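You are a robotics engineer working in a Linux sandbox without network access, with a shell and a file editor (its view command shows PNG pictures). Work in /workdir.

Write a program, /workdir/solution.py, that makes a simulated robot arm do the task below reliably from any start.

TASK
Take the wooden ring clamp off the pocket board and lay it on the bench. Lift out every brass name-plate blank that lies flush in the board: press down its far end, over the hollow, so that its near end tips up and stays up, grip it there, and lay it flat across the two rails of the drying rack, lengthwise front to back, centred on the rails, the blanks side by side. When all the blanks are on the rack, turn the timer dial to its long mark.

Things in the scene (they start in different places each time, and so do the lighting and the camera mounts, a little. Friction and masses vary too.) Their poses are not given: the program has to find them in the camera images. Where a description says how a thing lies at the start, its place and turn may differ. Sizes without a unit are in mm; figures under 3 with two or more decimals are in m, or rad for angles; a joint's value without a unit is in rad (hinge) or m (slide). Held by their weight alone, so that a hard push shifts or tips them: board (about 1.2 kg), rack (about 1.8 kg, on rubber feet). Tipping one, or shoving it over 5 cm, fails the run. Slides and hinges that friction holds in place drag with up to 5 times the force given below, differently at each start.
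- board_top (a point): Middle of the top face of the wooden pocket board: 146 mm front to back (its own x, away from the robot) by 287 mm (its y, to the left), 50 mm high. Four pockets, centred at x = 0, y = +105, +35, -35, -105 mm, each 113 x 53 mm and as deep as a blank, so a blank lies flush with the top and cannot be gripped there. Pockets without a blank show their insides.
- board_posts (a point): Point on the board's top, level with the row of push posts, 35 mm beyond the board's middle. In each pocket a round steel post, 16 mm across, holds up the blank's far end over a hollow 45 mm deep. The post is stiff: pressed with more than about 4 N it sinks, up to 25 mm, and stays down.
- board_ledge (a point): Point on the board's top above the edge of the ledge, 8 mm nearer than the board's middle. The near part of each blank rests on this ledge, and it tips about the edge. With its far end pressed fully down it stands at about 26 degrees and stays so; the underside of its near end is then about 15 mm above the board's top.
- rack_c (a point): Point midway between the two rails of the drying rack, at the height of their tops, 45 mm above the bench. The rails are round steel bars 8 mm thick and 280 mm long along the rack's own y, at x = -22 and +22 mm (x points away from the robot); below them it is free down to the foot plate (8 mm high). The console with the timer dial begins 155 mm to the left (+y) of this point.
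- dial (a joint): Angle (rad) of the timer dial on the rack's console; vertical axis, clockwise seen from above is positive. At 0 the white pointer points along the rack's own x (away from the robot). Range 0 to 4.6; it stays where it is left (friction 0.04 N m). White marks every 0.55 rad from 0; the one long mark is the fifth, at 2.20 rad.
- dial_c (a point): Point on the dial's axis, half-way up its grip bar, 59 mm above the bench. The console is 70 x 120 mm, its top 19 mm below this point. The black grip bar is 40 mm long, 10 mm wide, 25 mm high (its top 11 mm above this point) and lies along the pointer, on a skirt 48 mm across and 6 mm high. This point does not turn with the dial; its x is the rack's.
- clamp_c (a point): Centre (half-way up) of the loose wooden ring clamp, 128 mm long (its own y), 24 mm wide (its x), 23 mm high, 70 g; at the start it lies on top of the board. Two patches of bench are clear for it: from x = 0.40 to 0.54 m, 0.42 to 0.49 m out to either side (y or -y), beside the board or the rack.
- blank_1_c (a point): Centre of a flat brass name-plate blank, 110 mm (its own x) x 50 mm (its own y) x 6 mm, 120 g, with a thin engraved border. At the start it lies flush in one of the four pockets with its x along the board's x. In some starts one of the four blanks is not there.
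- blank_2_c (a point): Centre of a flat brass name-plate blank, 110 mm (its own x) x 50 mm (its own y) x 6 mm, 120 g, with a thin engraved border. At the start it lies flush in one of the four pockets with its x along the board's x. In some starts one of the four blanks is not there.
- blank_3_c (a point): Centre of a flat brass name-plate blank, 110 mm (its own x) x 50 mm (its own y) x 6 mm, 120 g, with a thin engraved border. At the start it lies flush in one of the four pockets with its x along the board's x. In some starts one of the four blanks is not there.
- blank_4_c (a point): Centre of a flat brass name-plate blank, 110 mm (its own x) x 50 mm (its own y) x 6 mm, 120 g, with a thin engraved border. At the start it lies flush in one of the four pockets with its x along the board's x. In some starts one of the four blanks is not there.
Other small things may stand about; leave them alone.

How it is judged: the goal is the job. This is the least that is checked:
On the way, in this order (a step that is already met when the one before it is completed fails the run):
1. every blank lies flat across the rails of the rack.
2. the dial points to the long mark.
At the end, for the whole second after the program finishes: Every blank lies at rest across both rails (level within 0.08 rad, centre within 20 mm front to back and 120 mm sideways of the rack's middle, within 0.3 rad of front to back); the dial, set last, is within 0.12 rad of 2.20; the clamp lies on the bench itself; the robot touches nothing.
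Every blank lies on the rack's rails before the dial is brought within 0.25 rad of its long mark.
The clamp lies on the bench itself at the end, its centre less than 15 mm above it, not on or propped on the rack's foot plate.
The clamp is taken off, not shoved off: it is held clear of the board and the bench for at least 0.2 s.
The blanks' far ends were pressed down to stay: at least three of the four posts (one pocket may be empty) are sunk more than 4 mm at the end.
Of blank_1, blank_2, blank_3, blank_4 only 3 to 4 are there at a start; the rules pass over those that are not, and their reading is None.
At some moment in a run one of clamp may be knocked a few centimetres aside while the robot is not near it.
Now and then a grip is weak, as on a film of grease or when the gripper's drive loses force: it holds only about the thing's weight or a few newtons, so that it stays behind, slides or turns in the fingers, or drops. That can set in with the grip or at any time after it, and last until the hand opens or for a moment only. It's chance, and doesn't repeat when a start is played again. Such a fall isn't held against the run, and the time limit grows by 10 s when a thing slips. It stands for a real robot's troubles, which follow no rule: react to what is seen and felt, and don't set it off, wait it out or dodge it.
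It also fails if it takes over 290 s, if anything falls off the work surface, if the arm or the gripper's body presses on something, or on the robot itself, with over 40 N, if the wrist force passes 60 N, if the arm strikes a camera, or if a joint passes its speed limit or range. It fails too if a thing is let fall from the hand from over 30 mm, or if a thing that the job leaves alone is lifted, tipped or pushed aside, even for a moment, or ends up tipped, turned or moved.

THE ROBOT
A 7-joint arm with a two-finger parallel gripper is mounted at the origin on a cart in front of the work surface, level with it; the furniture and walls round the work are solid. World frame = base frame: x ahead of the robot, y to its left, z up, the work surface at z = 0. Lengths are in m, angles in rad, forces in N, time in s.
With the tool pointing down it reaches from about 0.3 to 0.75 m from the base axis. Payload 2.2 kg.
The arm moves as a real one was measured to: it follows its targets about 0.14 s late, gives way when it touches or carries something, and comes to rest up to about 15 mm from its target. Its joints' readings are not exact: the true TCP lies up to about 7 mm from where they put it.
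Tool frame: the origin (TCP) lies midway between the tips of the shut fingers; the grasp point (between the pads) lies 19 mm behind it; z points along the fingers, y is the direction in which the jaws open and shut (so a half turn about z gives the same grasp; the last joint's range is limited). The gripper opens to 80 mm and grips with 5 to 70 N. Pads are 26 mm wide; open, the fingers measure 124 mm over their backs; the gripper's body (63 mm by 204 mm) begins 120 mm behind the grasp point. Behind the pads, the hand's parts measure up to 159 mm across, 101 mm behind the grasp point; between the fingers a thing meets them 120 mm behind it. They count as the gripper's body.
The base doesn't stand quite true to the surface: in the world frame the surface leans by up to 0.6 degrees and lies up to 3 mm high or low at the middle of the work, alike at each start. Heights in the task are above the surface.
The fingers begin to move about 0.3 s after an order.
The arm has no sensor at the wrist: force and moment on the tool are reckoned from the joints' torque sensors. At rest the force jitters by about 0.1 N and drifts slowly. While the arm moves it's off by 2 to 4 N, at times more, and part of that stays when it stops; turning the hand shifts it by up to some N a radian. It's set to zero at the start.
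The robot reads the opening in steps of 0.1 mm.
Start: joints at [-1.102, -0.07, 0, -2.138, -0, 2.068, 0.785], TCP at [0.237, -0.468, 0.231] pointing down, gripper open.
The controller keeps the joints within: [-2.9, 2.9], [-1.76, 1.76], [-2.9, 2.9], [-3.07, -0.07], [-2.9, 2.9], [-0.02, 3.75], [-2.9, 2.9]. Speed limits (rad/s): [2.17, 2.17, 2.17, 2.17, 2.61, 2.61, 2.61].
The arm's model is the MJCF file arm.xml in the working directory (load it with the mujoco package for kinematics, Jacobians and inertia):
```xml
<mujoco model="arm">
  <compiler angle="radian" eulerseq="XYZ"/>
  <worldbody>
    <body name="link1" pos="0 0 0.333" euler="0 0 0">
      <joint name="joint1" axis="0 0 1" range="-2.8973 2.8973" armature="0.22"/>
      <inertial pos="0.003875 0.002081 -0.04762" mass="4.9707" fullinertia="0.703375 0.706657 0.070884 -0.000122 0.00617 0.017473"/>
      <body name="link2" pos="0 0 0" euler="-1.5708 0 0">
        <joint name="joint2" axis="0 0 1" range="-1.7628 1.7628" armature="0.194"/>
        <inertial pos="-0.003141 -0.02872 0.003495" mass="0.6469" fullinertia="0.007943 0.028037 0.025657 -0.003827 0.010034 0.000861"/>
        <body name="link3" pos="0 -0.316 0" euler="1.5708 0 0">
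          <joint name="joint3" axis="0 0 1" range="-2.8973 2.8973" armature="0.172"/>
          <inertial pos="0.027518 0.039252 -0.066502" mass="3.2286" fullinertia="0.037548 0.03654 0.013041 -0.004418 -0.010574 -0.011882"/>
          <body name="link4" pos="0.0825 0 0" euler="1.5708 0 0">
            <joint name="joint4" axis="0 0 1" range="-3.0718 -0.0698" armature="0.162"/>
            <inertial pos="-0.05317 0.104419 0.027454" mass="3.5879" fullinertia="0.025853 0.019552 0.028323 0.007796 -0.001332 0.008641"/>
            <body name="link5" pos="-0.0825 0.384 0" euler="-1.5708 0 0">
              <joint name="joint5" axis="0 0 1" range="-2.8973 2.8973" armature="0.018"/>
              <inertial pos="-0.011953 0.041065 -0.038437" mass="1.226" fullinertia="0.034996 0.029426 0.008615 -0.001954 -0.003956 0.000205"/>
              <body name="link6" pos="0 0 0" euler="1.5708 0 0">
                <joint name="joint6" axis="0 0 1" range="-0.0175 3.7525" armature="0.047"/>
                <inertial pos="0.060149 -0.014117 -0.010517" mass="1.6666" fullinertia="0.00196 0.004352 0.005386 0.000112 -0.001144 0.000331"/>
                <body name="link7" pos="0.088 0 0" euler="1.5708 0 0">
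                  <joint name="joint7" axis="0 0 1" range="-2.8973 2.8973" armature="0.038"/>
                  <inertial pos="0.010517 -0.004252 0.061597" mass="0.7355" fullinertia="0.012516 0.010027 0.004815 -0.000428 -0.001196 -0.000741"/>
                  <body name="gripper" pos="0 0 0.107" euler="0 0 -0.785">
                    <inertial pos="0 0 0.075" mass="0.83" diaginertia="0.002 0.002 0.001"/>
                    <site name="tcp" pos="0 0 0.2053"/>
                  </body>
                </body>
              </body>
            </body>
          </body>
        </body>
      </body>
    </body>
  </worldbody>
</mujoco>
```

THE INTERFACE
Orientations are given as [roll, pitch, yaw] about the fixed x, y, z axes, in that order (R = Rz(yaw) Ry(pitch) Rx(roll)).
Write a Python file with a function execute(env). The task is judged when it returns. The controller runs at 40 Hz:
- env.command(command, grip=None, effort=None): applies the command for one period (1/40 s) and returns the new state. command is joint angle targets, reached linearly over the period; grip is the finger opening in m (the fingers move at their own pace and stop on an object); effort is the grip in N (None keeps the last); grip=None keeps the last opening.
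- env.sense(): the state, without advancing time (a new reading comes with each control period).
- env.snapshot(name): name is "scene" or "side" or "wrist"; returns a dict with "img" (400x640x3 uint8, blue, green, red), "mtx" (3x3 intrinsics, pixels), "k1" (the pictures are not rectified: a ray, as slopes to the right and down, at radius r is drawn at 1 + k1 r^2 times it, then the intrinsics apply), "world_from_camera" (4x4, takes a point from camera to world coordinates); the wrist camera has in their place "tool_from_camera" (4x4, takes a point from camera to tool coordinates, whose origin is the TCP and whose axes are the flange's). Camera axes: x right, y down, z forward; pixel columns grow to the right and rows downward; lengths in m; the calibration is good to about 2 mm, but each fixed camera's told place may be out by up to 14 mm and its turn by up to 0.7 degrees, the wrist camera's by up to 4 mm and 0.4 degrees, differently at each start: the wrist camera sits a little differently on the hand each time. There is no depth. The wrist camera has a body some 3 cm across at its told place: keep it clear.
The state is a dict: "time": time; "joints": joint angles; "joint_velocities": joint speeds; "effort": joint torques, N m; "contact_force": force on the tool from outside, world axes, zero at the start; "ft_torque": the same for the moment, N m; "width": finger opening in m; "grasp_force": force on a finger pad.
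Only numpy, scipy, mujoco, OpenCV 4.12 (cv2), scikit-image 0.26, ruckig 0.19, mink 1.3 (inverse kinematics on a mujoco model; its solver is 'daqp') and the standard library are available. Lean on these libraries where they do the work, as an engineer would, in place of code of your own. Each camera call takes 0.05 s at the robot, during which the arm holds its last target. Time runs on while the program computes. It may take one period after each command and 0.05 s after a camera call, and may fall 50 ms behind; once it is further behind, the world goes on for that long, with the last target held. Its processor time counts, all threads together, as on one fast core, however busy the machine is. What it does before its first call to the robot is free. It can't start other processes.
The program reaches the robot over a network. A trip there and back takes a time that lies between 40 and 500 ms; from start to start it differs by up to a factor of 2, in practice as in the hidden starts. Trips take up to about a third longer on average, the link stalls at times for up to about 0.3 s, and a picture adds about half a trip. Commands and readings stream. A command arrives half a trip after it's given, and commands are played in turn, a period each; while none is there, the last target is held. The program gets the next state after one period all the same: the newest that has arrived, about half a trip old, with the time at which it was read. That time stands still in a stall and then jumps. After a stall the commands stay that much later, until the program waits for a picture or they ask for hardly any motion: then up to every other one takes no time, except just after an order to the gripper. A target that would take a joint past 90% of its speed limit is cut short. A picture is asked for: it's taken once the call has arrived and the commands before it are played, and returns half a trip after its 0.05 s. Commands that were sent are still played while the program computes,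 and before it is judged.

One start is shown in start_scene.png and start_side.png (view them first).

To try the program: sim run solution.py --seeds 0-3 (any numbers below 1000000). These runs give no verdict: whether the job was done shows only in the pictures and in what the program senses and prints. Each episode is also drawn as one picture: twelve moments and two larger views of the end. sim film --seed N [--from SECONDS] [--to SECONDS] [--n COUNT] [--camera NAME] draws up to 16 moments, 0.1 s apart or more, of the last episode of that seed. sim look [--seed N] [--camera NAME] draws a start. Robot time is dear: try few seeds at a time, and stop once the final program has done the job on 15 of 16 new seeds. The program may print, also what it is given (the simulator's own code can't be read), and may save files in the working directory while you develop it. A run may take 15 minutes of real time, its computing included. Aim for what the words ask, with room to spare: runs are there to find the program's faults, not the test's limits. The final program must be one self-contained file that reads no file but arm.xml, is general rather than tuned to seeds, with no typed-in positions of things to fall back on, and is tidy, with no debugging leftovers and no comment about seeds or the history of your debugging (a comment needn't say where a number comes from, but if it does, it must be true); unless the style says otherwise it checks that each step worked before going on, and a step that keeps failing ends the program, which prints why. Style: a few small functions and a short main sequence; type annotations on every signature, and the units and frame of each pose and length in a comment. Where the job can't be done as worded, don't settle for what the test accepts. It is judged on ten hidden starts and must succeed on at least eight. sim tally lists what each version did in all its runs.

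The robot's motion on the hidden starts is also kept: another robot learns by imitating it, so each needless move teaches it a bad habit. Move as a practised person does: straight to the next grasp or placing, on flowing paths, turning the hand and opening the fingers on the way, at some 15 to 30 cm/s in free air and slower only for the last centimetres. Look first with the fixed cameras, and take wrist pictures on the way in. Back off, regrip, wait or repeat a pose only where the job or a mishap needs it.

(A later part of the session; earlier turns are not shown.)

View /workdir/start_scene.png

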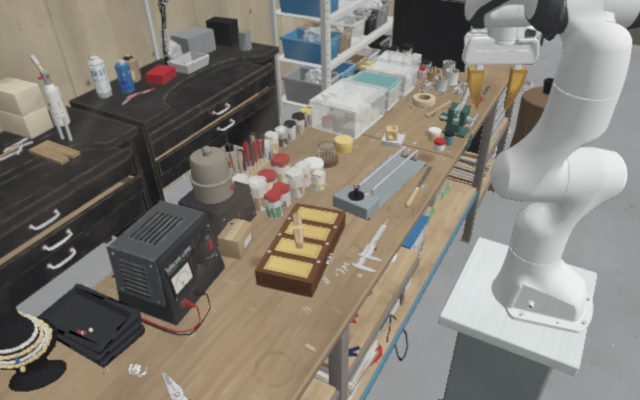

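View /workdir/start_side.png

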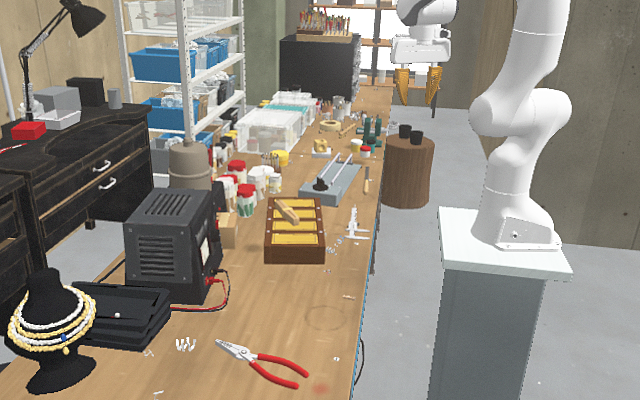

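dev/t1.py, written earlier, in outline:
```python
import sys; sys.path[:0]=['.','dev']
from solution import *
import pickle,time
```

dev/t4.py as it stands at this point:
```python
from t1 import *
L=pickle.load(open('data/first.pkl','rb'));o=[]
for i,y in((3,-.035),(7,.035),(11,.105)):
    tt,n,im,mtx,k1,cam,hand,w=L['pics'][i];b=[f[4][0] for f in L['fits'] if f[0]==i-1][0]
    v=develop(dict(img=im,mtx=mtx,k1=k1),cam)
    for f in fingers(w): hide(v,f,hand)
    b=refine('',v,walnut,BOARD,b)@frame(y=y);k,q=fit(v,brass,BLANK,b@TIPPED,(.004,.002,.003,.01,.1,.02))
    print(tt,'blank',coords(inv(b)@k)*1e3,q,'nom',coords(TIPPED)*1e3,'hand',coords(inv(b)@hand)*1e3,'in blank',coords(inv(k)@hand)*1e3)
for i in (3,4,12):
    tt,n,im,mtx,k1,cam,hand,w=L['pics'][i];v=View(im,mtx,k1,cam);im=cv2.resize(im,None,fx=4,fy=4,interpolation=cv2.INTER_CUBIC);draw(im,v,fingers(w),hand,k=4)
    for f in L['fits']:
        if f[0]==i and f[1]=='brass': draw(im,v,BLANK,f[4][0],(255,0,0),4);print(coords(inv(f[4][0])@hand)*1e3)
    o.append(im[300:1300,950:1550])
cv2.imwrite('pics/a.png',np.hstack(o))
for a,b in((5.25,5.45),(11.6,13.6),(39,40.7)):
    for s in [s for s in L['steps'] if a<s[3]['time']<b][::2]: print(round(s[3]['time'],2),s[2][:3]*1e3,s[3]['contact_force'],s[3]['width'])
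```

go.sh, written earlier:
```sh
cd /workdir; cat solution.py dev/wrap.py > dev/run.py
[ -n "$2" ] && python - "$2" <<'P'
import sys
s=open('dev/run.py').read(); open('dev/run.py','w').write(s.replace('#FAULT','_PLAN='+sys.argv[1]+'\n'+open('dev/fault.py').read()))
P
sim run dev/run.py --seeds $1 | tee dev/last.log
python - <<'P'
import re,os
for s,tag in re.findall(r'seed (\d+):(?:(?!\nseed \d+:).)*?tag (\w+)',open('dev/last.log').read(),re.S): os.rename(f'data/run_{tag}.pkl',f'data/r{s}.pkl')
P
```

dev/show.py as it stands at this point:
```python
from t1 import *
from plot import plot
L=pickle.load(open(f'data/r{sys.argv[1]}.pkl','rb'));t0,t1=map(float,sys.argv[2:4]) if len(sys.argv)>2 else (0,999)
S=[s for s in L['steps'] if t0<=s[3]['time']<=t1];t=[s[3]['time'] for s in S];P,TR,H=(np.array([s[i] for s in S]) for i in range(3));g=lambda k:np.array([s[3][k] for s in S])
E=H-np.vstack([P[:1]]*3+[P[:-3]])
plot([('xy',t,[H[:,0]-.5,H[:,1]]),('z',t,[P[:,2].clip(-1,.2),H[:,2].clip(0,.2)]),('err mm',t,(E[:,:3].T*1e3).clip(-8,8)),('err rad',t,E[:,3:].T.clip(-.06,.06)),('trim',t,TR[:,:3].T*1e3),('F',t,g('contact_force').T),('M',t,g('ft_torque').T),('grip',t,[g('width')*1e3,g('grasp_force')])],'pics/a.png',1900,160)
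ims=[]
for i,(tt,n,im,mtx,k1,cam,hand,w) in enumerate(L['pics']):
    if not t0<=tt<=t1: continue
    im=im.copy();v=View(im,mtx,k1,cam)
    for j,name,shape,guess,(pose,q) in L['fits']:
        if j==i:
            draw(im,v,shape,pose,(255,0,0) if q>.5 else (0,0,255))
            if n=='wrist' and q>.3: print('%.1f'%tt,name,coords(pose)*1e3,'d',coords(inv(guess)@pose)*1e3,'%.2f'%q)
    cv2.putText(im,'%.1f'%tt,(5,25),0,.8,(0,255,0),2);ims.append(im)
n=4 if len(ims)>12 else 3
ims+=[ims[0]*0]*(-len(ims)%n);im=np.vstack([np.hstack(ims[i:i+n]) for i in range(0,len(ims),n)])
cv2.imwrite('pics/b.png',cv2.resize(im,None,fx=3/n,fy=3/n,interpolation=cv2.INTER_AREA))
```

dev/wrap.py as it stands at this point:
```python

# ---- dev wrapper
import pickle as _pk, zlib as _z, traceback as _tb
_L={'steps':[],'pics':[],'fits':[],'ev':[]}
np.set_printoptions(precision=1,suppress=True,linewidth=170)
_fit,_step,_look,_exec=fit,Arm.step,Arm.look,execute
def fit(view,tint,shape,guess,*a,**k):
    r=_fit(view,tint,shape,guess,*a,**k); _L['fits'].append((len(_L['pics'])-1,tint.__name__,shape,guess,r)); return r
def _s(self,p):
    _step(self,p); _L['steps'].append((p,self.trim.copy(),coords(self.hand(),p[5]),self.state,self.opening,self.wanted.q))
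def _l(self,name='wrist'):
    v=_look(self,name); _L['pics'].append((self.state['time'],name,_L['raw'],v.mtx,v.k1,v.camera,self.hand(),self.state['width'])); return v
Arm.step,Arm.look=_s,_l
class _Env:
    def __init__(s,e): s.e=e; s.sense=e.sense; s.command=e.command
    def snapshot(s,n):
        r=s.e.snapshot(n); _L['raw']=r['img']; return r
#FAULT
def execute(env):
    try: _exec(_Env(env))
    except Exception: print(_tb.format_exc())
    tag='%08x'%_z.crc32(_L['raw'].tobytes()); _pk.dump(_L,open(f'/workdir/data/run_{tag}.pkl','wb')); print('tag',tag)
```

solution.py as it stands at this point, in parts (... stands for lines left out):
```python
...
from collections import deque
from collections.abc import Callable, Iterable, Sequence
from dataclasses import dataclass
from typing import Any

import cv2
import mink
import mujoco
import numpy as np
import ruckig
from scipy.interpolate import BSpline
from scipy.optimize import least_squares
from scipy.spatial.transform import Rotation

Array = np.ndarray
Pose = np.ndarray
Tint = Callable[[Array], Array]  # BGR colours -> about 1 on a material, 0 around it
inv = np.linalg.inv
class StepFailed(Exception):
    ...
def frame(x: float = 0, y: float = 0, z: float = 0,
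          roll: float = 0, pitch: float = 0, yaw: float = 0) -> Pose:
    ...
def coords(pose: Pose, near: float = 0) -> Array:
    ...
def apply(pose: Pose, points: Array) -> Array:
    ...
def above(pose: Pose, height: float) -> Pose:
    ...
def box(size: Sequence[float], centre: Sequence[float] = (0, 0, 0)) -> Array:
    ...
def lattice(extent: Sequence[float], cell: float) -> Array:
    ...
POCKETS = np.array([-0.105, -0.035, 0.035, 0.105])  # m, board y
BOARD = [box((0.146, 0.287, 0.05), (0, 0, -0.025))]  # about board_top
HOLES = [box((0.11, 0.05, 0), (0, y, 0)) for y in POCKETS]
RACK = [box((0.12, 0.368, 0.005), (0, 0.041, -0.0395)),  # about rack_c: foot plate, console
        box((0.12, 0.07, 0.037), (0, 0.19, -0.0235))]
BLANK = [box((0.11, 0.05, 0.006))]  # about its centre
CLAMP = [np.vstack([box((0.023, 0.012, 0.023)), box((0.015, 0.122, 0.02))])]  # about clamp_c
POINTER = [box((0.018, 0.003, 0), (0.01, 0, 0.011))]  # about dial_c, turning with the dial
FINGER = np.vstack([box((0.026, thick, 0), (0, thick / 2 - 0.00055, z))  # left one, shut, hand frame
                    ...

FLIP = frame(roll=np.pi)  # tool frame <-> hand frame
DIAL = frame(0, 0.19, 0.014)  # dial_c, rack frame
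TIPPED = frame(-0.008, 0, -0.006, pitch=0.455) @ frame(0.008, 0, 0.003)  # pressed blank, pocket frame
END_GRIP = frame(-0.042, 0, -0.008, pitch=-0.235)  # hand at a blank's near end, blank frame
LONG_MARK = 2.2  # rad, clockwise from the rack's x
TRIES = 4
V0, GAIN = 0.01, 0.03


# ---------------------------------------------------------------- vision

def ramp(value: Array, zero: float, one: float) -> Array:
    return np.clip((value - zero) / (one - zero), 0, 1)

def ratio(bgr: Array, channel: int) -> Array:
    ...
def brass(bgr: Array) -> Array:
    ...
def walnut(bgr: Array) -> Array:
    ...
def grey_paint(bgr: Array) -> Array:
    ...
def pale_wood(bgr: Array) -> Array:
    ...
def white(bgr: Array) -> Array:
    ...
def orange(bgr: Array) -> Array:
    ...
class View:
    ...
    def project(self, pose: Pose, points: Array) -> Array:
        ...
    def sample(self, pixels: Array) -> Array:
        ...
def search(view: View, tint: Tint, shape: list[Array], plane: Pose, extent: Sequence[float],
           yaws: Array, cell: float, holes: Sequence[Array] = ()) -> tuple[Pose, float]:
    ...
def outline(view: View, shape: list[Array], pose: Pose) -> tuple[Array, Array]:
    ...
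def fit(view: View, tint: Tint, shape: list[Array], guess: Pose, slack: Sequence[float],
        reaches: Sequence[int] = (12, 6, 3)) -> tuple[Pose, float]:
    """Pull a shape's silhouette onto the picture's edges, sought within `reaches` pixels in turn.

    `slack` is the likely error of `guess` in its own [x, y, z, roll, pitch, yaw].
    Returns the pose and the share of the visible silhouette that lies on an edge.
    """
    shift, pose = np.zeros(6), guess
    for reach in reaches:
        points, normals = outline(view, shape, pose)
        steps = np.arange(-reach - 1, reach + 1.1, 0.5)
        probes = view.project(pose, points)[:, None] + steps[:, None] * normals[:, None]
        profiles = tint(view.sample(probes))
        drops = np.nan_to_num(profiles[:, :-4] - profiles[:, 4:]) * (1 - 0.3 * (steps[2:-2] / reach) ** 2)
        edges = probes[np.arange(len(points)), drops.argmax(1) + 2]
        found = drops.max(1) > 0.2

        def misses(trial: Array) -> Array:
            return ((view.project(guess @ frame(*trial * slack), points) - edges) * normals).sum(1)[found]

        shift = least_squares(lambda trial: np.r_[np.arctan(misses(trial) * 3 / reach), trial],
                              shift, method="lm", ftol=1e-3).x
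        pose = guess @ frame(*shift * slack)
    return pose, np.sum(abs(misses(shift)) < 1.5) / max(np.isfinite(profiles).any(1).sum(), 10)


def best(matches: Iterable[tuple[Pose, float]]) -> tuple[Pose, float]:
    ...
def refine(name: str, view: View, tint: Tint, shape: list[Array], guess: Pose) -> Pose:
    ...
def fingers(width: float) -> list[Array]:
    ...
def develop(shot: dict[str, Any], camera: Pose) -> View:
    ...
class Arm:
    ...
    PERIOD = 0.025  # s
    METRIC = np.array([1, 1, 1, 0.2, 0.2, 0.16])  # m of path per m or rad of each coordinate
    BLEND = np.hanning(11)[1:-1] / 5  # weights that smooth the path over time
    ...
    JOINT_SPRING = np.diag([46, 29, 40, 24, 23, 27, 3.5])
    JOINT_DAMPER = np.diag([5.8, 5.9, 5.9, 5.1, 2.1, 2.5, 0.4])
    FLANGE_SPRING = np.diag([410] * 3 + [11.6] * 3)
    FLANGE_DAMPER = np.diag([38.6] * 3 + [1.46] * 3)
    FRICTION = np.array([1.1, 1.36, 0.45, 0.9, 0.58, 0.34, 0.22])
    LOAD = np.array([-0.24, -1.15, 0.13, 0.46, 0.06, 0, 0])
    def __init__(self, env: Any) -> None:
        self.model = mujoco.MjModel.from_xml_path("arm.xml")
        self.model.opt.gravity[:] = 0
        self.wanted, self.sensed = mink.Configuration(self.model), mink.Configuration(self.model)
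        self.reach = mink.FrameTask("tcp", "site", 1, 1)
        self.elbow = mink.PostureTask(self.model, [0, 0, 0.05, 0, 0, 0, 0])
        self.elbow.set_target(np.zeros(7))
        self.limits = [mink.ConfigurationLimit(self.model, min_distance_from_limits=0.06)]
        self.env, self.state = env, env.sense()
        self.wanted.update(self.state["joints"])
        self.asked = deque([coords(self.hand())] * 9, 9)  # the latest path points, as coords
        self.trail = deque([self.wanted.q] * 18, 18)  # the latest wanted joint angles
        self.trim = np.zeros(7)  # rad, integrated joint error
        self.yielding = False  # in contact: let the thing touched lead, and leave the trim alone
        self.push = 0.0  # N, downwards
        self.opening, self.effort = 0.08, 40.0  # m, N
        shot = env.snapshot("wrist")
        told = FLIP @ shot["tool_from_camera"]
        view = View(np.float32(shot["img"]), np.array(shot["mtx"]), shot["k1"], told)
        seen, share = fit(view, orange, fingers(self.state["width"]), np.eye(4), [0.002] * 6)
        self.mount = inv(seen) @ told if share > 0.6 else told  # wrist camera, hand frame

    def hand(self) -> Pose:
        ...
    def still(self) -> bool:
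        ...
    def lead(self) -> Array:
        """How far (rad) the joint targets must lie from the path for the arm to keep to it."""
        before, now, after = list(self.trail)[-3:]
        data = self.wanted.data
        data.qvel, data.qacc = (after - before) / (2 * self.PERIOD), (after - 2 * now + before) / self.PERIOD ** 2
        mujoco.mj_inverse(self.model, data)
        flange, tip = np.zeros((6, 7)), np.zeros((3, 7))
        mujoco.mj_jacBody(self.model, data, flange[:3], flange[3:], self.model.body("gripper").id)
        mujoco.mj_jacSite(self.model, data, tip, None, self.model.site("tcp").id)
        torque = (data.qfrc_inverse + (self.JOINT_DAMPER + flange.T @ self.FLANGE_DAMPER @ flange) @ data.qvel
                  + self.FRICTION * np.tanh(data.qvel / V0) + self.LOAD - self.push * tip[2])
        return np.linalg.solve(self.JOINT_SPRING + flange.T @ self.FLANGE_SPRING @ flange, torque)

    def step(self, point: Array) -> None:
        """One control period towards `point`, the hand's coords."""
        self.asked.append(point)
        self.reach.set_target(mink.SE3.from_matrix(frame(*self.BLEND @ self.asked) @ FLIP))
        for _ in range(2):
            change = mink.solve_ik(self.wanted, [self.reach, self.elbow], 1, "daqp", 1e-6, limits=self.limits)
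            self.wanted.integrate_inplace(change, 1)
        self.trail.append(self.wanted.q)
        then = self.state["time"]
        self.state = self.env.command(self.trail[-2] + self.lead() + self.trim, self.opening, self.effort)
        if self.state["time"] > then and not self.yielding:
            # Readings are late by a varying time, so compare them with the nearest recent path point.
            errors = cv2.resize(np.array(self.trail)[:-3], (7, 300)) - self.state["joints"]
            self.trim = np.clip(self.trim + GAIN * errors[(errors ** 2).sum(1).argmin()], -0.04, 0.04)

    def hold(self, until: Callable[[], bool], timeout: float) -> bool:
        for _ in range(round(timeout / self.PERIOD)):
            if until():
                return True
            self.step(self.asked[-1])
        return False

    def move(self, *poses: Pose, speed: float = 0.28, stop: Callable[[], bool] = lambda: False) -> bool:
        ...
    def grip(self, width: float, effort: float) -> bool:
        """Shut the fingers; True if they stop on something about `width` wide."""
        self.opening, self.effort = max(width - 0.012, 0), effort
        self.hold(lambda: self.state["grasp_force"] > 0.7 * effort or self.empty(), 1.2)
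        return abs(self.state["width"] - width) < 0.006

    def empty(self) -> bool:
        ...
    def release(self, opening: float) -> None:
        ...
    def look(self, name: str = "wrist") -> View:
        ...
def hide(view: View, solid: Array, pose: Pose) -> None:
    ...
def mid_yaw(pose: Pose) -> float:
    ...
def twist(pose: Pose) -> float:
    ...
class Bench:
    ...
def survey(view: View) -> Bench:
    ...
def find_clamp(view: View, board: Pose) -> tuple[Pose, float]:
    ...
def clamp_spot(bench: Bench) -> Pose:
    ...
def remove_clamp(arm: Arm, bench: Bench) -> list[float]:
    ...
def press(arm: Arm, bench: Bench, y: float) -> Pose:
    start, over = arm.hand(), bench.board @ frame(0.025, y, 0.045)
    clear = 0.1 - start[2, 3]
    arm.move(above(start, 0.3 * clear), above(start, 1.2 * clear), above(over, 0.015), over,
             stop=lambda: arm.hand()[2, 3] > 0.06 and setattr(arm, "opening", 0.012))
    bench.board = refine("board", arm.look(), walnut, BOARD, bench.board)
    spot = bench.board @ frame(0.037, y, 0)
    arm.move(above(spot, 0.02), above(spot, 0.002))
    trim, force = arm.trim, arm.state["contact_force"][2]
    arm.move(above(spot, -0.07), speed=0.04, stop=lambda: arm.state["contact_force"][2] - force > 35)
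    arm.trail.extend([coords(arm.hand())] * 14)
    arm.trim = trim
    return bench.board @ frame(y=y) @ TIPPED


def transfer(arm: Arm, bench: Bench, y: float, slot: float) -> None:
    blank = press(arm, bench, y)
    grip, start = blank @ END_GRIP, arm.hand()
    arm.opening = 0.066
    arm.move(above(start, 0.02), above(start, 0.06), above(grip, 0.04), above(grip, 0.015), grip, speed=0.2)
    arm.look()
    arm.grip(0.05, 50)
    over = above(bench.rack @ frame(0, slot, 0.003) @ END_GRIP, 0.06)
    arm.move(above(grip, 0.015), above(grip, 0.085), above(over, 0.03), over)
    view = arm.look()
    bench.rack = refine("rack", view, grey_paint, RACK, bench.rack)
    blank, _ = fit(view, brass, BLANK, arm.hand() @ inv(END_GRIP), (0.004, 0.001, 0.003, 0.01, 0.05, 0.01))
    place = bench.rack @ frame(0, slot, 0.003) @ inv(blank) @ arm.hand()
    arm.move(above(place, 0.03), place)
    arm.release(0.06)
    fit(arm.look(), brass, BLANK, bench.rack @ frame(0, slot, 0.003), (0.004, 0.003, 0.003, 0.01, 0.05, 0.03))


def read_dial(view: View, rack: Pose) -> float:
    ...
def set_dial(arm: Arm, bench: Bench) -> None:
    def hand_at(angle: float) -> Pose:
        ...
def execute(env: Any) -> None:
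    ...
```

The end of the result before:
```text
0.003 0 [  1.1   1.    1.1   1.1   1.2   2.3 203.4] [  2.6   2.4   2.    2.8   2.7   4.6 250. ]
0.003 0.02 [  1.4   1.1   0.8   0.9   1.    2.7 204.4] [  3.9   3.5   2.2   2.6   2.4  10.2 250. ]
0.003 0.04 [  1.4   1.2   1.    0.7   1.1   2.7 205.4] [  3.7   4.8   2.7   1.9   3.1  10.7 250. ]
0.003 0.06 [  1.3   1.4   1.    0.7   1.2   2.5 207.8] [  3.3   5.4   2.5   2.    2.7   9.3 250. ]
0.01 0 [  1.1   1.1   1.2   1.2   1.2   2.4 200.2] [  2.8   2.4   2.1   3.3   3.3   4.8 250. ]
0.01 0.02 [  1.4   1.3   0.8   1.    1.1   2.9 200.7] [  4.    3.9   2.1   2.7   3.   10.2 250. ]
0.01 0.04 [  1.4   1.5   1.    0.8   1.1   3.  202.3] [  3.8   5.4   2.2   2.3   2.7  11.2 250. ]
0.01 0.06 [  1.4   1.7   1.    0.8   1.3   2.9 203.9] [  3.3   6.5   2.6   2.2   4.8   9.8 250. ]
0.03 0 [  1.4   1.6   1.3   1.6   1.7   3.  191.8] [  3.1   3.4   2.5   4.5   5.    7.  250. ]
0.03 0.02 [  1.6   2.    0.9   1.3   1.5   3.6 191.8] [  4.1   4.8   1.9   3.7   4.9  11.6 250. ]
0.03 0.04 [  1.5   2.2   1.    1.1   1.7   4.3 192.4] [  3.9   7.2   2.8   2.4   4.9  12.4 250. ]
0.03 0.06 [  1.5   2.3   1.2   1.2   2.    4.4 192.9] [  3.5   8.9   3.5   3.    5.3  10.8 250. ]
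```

```bash
cd /workdir; python - <<'E'
s=open('solution.py').read()
a=s.index('        then = self.state["time"]'); b=s.index('    def hold(self')
s=s[:a]+'        self.state = self.env.command(self.trail[1] + self.lead(), self.opening, self.effort)\n\n'+s[b:]
s=s.replace("\nV0, GAIN = 0.01, 0.03","").replace("/ V0","/ 0.006").replace("* 18, 18)","* 3, 3)").replace("list(self.trail)[-3:]","self.trail")
s=s.replace('''        self.trim = np.zeros(7)  # rad, integrated joint error
        self.yielding = False  # in contact: let the thing touched lead, and leave the trim alone
''','')
s=s.replace('''        drops = np.nan_to_num(profiles[:, :-4]''','''        profiles = np.maximum(profiles, grey_closing(np.nan_to_num(profiles), (1, 7)))  # bridge engraved lines
        drops = np.nan_to_num(profiles[:, :-4]''').replace("from scipy.optimize","from scipy.ndimage import grey_closing\nfrom scipy.optimize")
a=s.index('    trim, force = arm.trim'); b=s.index('    return bench.board @ frame(y=y) @ TIPPED')
s=s[:a]+'''    arm.move(above(spot, -0.02), speed=0.05)
    while arm.push < 25:
        arm.push += 0.6
        arm.step(arm.asked[-1])
    while arm.push > 0:
        arm.push = max(arm.push - 4, 0)
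        arm.step(arm.asked[-1])
'''+s[b:]
s=s.replace('"opening", 0.012','"opening", 0.0').replace("arm.grip(0.05, 50)","arm.grip(0.05, 30)").replace("max(width - 0.012, 0)","max(width - 0.018, 0)")
s=s.replace("(0.004, 0.001, 0.003, 0.01, 0.05, 0.01)","(0.004, 0.001, 0.004, 0.01, 0.15, 0.02)")
open('solution.py','w').write(s)
E
sed -i 's/self.trim.copy()/self.BLEND@self.asked/' dev/wrap.py
sed -i "s/^E=H-np.vstack.*/P=TR;E=H-np.vstack([P[:1]]*4+[P[:-4]])/; s/('trim',t,TR\[:,:3\].T\*1e3),//" dev/show.py
cat > dev/t4.py <<'E'
from t1 import *
L=pickle.load(open(f'data/r{sys.argv[1]}.pkl','rb'));o=[]
for i,(tt,n,im,mtx,k1,cam,hand,w) in enumerate(L['pics']):
    if not .064<w<.068: continue
    b=[f[4][0] for f in L['fits'] if f[0]==i-1][0];y=POCKETS[abs(POCKETS-(inv(b)@hand)[1,3]).argmin()];b=b@frame(y=y)
    v=develop(dict(img=im,mtx=mtx,k1=k1),cam)
    for f in fingers(w): hide(v,f,hand)
    k,q=fit(v,brass,BLANK,b@TIPPED,(.004,.002,.003,.01,.1,.02))
    print(tt,'blank',coords(inv(b)@k)*1e3,round(q,2),'hand',coords(inv(b)@hand)*1e3,'in blank',coords(inv(k)@hand)*1e3)
    print(' '.join('%.0f,%.0f,%.1f:%.0f'%(*apply(inv(b),s[2][:3])*1e3,s[3]['contact_force'][2]) for s in [s for s in L['steps'] if tt-5<s[3]['time']<tt and s[2][2]<b[2,3]+.002][::3]))
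E
bash dev/go.sh 1; python dev/show.py 1; python dev/t4.py 1
```

View /workdir/pics/a.png

View /workdir/pics/b.png

```text
seed 1: ran (53.98 s, 0.12 s of it while the program computed)
  peaks (forces smoothed over 0.04 s; joint_speed as a share of its limit): {'wrist_N': 26.67, 'joint_speed': 0.53}
  printed:
    0.11987510630635168 2.1670136117556167
    tag 6a6a4a18
seed 1 drawn, picture: /workdir/pics/film_27_1.png
1 run
2.5 walnut [ 520.8 -302.4   51.8    0.6    0.    44.1] d [ -0.6 -20.1   2.5   0.6   0.  -30.4] 0.84
2.5 pale_wood [ 509.6 -334.9   63.3    0.6    0.    60.3] d [-0.6  0.1  0.   0.   0.  16.2] 0.92
12.3 walnut [ 518.5 -304.4   52.8   -4.5   -7.2   44.2] d [-2.4 -1.9  0.9 -4.5 -7.2  0.1] 1.00
19.6 grey_paint [529.7 114.6  43.2  -1.7  -4.2 -26.8] d [ 0.2 -7.6 -1.1 -1.7 -4.2 -2.3] 0.57
19.6 brass [ 530.7  188.   102.8   -4.  -132.2  -42.5] d [   0.6   -0.7   -2.    -1.  -138.4  -17.2] 0.99
21.0 brass [532.2 183.3  48.1  -3.1  10.2 -24.7] d [ 0.6  0.8  1.9 -1.4 14.3  2.1] 1.00
23.7 walnut [ 518.8 -305.2   53.2    2.2   -4.9   44.5] d [ 0.2 -0.8  0.5  2.2 -4.9  0.3] 1.00
31.0 grey_paint [530.4 114.9  43.9  -2.5  -4.2 -27.3] d [ 0.7  0.3  0.7 -2.5 -4.2 -0.5] 0.51
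31.0 brass [ 528.7  112.8  101.    -7.9 -133.6  -45.5] d [   0.7   -0.7   -2.6   -3.6 -137.2  -18.3] 0.98
32.4 brass [530.8 116.2  48.   -5.3   6.2 -23.4] d [ 0.4  1.3  1.1 -2.7 10.4  4. ] 1.00
35.4 walnut [ 518.6 -304.6   51.3    1.7   -5.6   41.5] d [-0.1  0.6 -1.9  1.7 -5.6 -3. ] 0.99
43.0 grey_paint [531.2 114.5  44.   -1.4  -2.6 -26.3] d [ 0.8 -0.3  0.1 -1.4 -2.6  1.1] 0.40
43.0 brass [ 526.1   45.1  106.2   -6.4 -142.2  -56.1] d [  -0.7   -1.1    1.    -2.8 -145.2  -28.3] 0.98
44.4 brass [529.7  47.9  48.   -3.7   9.  -20.3] d [ 0.2  1.4  0.9 -2.3 11.6  6. ] 1.00
47.4 grey_paint [532.6 112.5  44.5  -1.5  -1.2 -27.8] d [ 1.4 -2.   0.5 -1.5 -1.2 -1.5] 0.66
47.4 white [ 538.1  301.9   58.2   -1.4   -1.4 -147.7] d [ 0.3 -0.5  0.   0.   0.  40.1] 1.00
52.5 grey_paint [529.3 111.3  43.9  -0.4  -0.1 -28. ] d [-3.3 -1.3 -0.6 -0.4 -0.1 -0.2] 0.69
52.5 white [  532.5   301.1    57.8     0.4    -0.3 -2195.1] d [  1.6  -1.4   0.    0.    0.  133. ] 0.93
16.3667 blank [ -0.2  -0.7  -7.9   0.1 227.1  -2.1] 1.0 hand [-39.1   1.7   5.    1.1 218.    1.5] in blank [-40.9   2.3   3.8   0.2  -9.1   3.5]
37,1,1.5:1 37,0,-0.3:4 38,0,-1.9:5 38,0,-2.9:6 39,-0,-4.1:7 39,-0,-6.0:6 40,-0,-8.0:6 40,-0,-9.4:6 40,-0,-10.6:5 40,-0,-11.4:8 40,-0,-11.5:8 39,-0,-11.7:10 39,-0,-11.9:12 39,-0,-12.1:13 39,-0,-12.4:15 39,-0,-12.6:17 39,-0,-12.8:19 39,-0,-13.0:20 39,-0,-13.1:21 39,0,-13.3:23 39,-0,-13.4:24 40,-0,-12.7:18 40,-1,-11.3:7 41,-1,-11.0:5 41,-1,-10.5:3 40,-1,-8.8:-1 40,-0,-5.3:0
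27.7833 blank [ -0.4  -0.4  -8.8  -0.5 220.6  -5. ] 1.0 hand [-38.9   1.9   4.8   1.2 218.1   1.8] in blank [-40.6   2.1   4.9   0.2  -2.5   6.7]
37,1,1.8:-0 37,1,0.2:1 37,1,-1.9:5 38,0,-3.0:5 38,0,-3.9:6 39,-0,-5.5:5 39,-0,-7.4:5 39,-0,-9.0:5 39,-0,-10.4:6 39,-0,-11.7:9 39,-0,-12.0:10 39,-0,-12.1:10 39,-0,-12.4:13 39,-0,-12.6:14 39,-0,-12.8:16 39,0,-13.1:17 39,0,-13.3:19 39,0,-13.5:20 39,0,-13.6:22 39,0,-13.8:23 39,0,-14.0:25 39,-0,-13.5:21 40,-1,-12.2:9 40,-1,-11.4:5 40,-1,-11.3:4 40,-1,-10.0:0 40,-0,-7.2:-3 39,-0,-1.2:-2
39.5 blank [  0.4  -1.7  -5.7  -1.2 229.1  -2.3] 1.0 hand [-38.5   2.2   4.7   1.5 217.9   2.3] in blank [-40.2   3.8   1.3   1.6 -11.1   4.5]
38,1,1.5:5 38,1,0.2:4 38,1,-1.5:4 39,0,-3.9:5 40,0,-6.5:6 40,-0,-8.3:7 40,-0,-8.8:10 40,-0,-8.8:10 40,0,-9.0:11 40,0,-9.2:13 40,0,-9.5:14 40,0,-9.6:16 40,0,-9.9:17 40,0,-10.1:18 40,0,-10.2:20 40,0,-10.5:22 40,0,-10.6:23 39,1,-10.9:25 39,1,-11.0:27 40,0,-10.5:22 40,-0,-9.1:10 41,-0,-8.4:6 41,-0,-8.2:5 40,-0,-7.1:2 40,0,-4.9:-1 40,1,-0.2:-2
```

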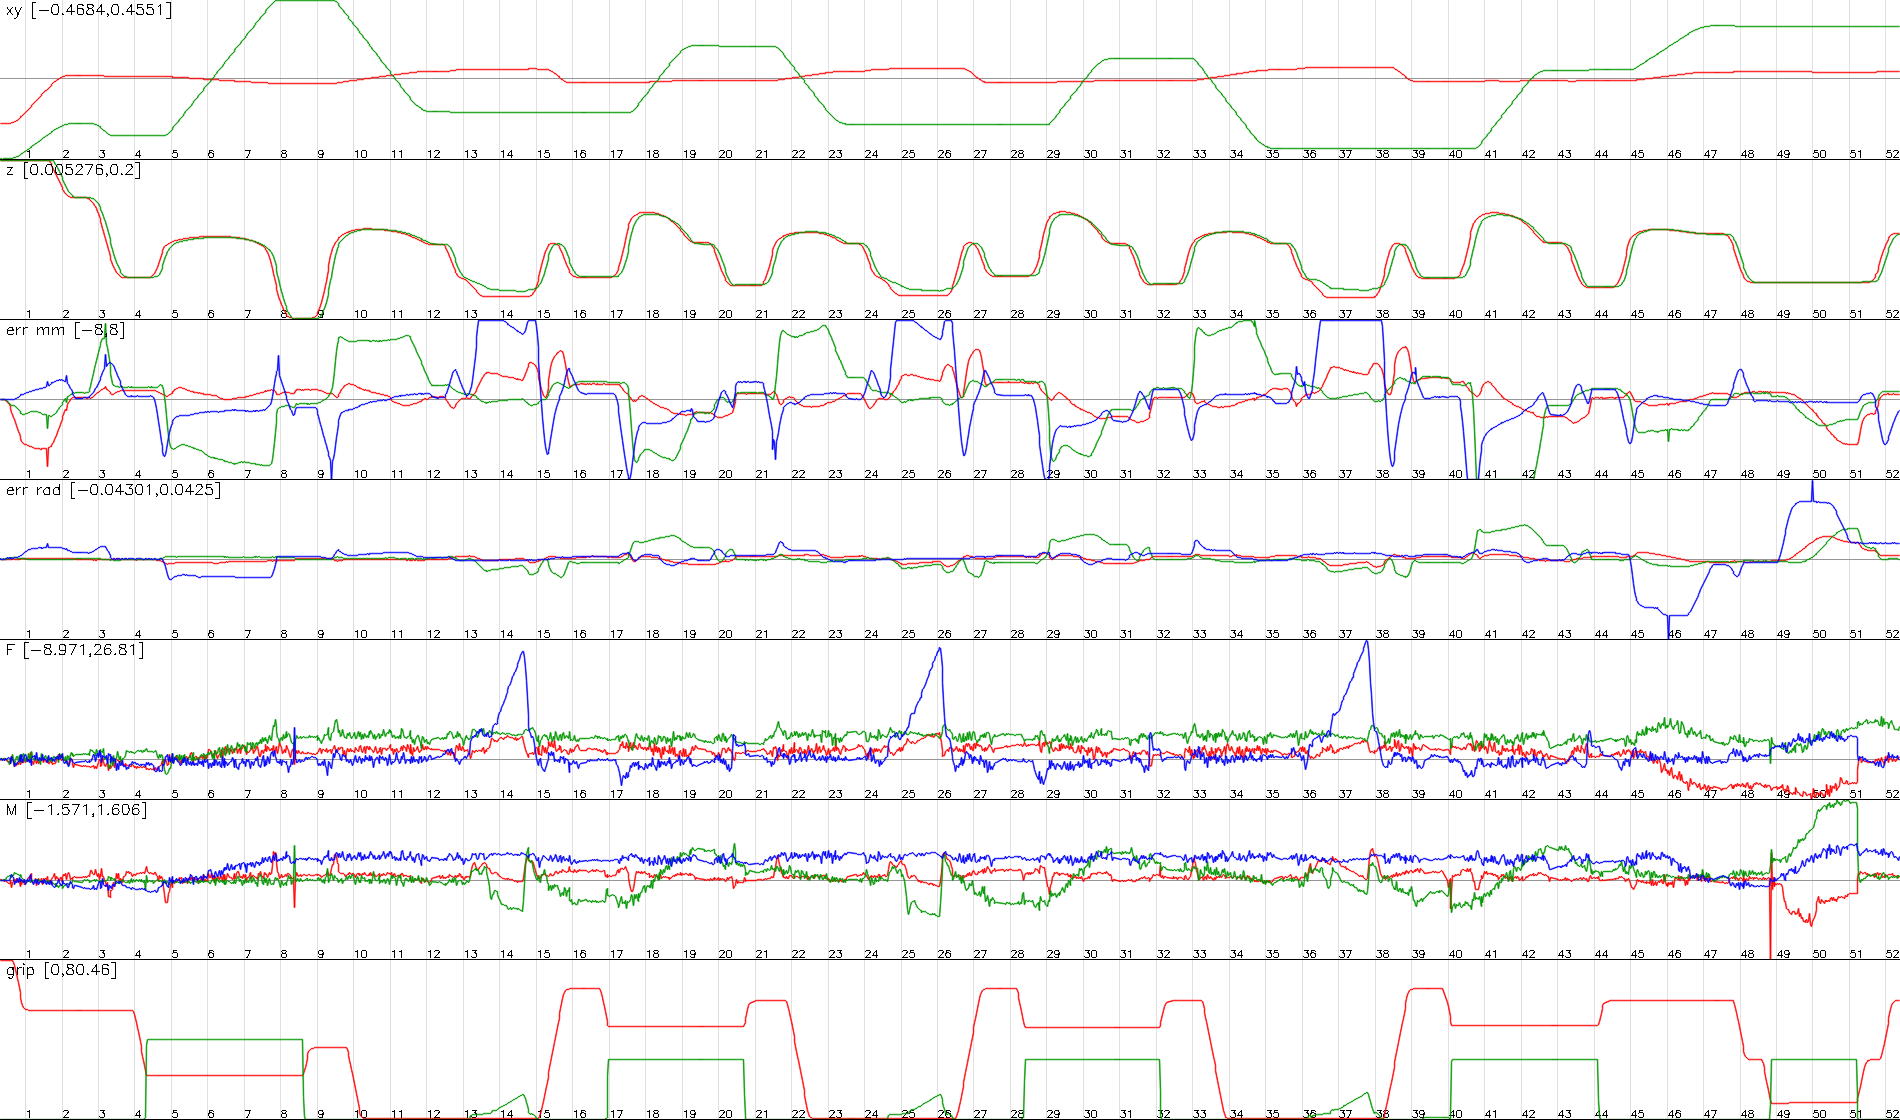

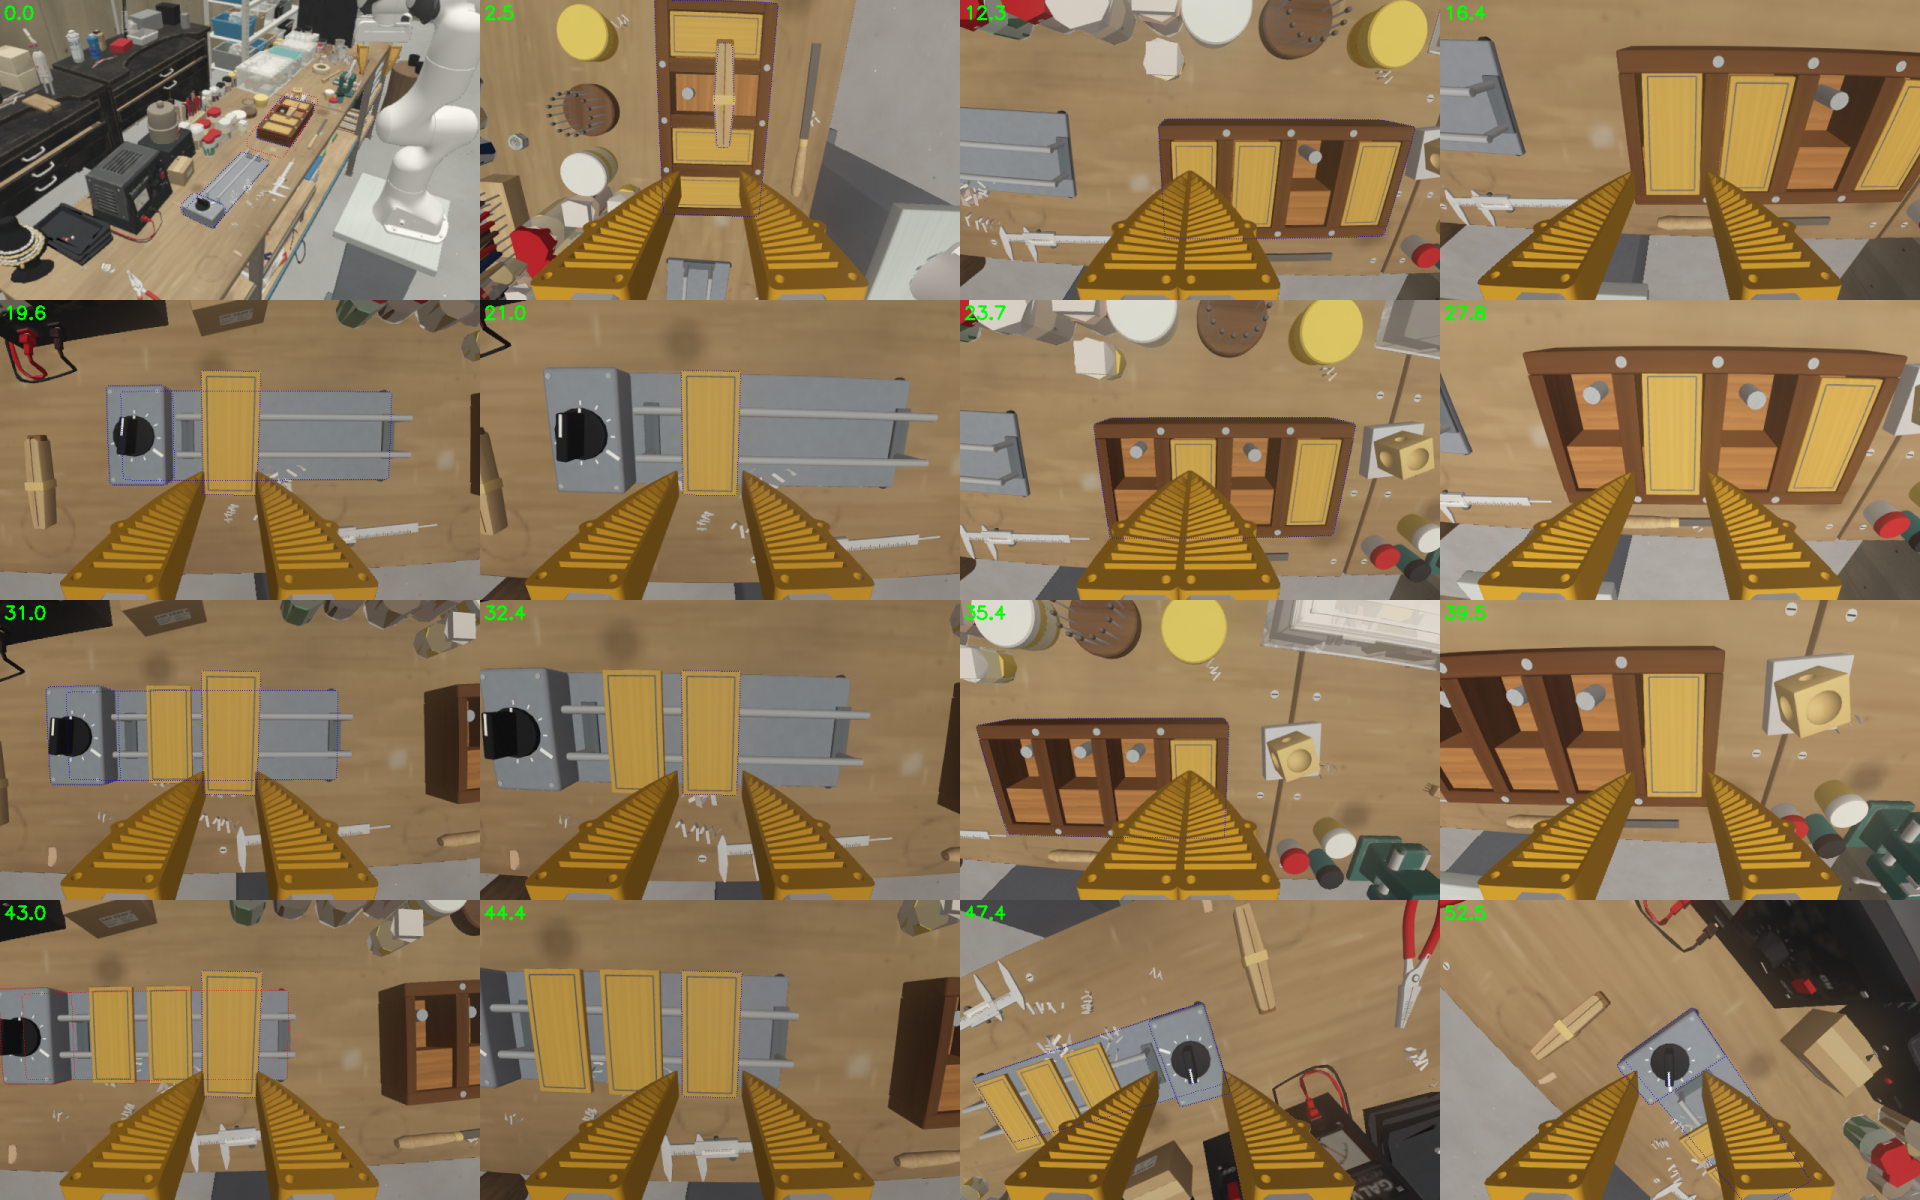

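```bash
cd /workdir; cat > dev/exp.py <<'E'

def execute(env):
    cv2.setNumThreads(1);arm=Arm(env);bench=survey(arm.look('scene'));remove_clamp(arm,bench)
    for y,(x,p) in zip(POCKETS,((.030,0),(.022,0),(.037,-.2),(.027,.22))):
        start, over = arm.hand(), bench.board @ frame(0.025, y, 0.045)
        arm.move(above(start,.03),above(start,.12-start[2,3]),over);arm.opening=0;arm.hold(lambda:False,.5)
        bench.board = refine("board", arm.look(), walnut, BOARD, bench.board);b=bench.board@frame(y=y)
        spot=b@frame(x,pitch=p);arm.move(above(spot,.02),above(spot,.003));arm.hold(lambda:False,.4)
        F0,M0=arm.state['contact_force'],arm.state['ft_torque'];n=len(_L['steps'])
        arm.move(above(spot, -0.02), speed=0.05)
        while arm.push < 20: arm.push += 0.6; arm.step(arm.asked[-1])
        arm.hold(lambda:False,.3);v=arm.look()
        print(x,p,' '.join('%.0f,%.1f:%.0f'%(*apply(inv(b),s[2][:3])[::2]*1e3,s[3]['contact_force'][2]) for s in _L['steps'][n::4]),'F',(arm.state['contact_force']-F0)@b[:3,:3],'M',(arm.state['ft_torque']-M0)@b[:3,:3]*1e3,arm.state['grasp_force'])
        while arm.push > 0: arm.push = max(arm.push - 4, 0); arm.step(arm.asked[-1])
        arm.opening=.066;arm.move(above(spot,.04),b@frame(-.04,0,.04,pitch=.2));arm.hold(lambda:False,.4)
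        k,q=fit(arm.look(),brass,BLANK,b@TIPPED,(.004,.002,.003,.01,.1,.02));print('   blank',coords(inv(b)@k)*1e3,q)
E
cat solution.py dev/exp.py dev/wrap.py > dev/run.py; sim run dev/run.py --seeds 7
```

```text
seed 7: ran (34.37 s, 0.06 s of it while the program computed)
  peaks (forces smoothed over 0.04 s; joint_speed as a share of its limit): {'wrist_N': 23.47, 'joint_speed': 0.59}
  printed:
    0.03 0 31,3.3:0 31,3.2:0 31,2.9:1 31,0.9:5 32,-0.1:5 32,-1.1:6 33,-3.2:8 33,-5.4:8 33,-6.1:7 33,-6.1:7 33,-6.1:7 34,-8.1:11 34,-8.1:11 33,-8.5:13 33,-8.7:15 33,-9.0:17 33,-9.2:19 33,-9.4:21 F [ 4.1 -1.3 22.6] M [ -81.9 -685.6 -157.8] 11.290569179691374
       blank [  1.6  -1.1  -5.4  -1.5 254.8  -1.9] 1.0
    0.022 0 22,3.3:-1 23,3.3:-0 22,3.0:-1 22,0.2:6 23,-1.1:8 24,-1.4:8 24,-2.5:9 25,-3.3:10 25,-4.0:9 25,-5.3:9 25,-7.2:11 25,-8.0:17 25,-8.1:18 25,-8.3:20 25,-8.5:22 25,-8.7:24 25,-8.8:24 25,-8.8:25 F [ 0.8  0.3 24.8] M [ 192.3 -308.8   36. ] 11.531537922564894
       blank [  1.3  -0.3  -6.9  -0.2 250.3  -2.2] 1.0
    0.037 -0.2 37,3.5:1 37,3.5:1 37,3.1:1 38,0.9:4 39,-0.4:4 39,-1.9:6 40,-4.2:6 40,-6.8:5 40,-8.9:4 40,-9.6:9 40,-9.8:9 40,-10.2:12 40,-10.5:14 40,-10.8:16 40,-11.1:18 39,-11.4:21 39,-11.4:21 39,-11.5:21 F [ 2.3 -0.2 20.1] M [  -11.5 -1784.6    15.7] 10.712958646472543
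       blank [  1.4  -0.3  -7.7   0.6 258.9  -1.2] 1.0
    0.027 0.22 28,3.4:3 28,3.4:3 28,3.3:3 28,2.2:5 28,0.1:5 28,-3.0:5 29,-7.0:6 30,-9.3:11 30,-9.3:10 30,-9.3:10 30,-9.5:12 30,-9.7:14 30,-9.9:16 30,-10.1:18 30,-10.2:20 30,-10.4:22 30,-10.4:23 30,-10.5:22 F [ 2.1  0.6 20.2] M [ 48.1 873.3  25.5] 11.122204442342749
       blank [  1.4   0.5  -6.6   0.6 251.9  -2.1] 1.0
    tag 9b47efa6
seed 7 drawn, picture: /workdir/pics/film_28_7.png
1 run
```

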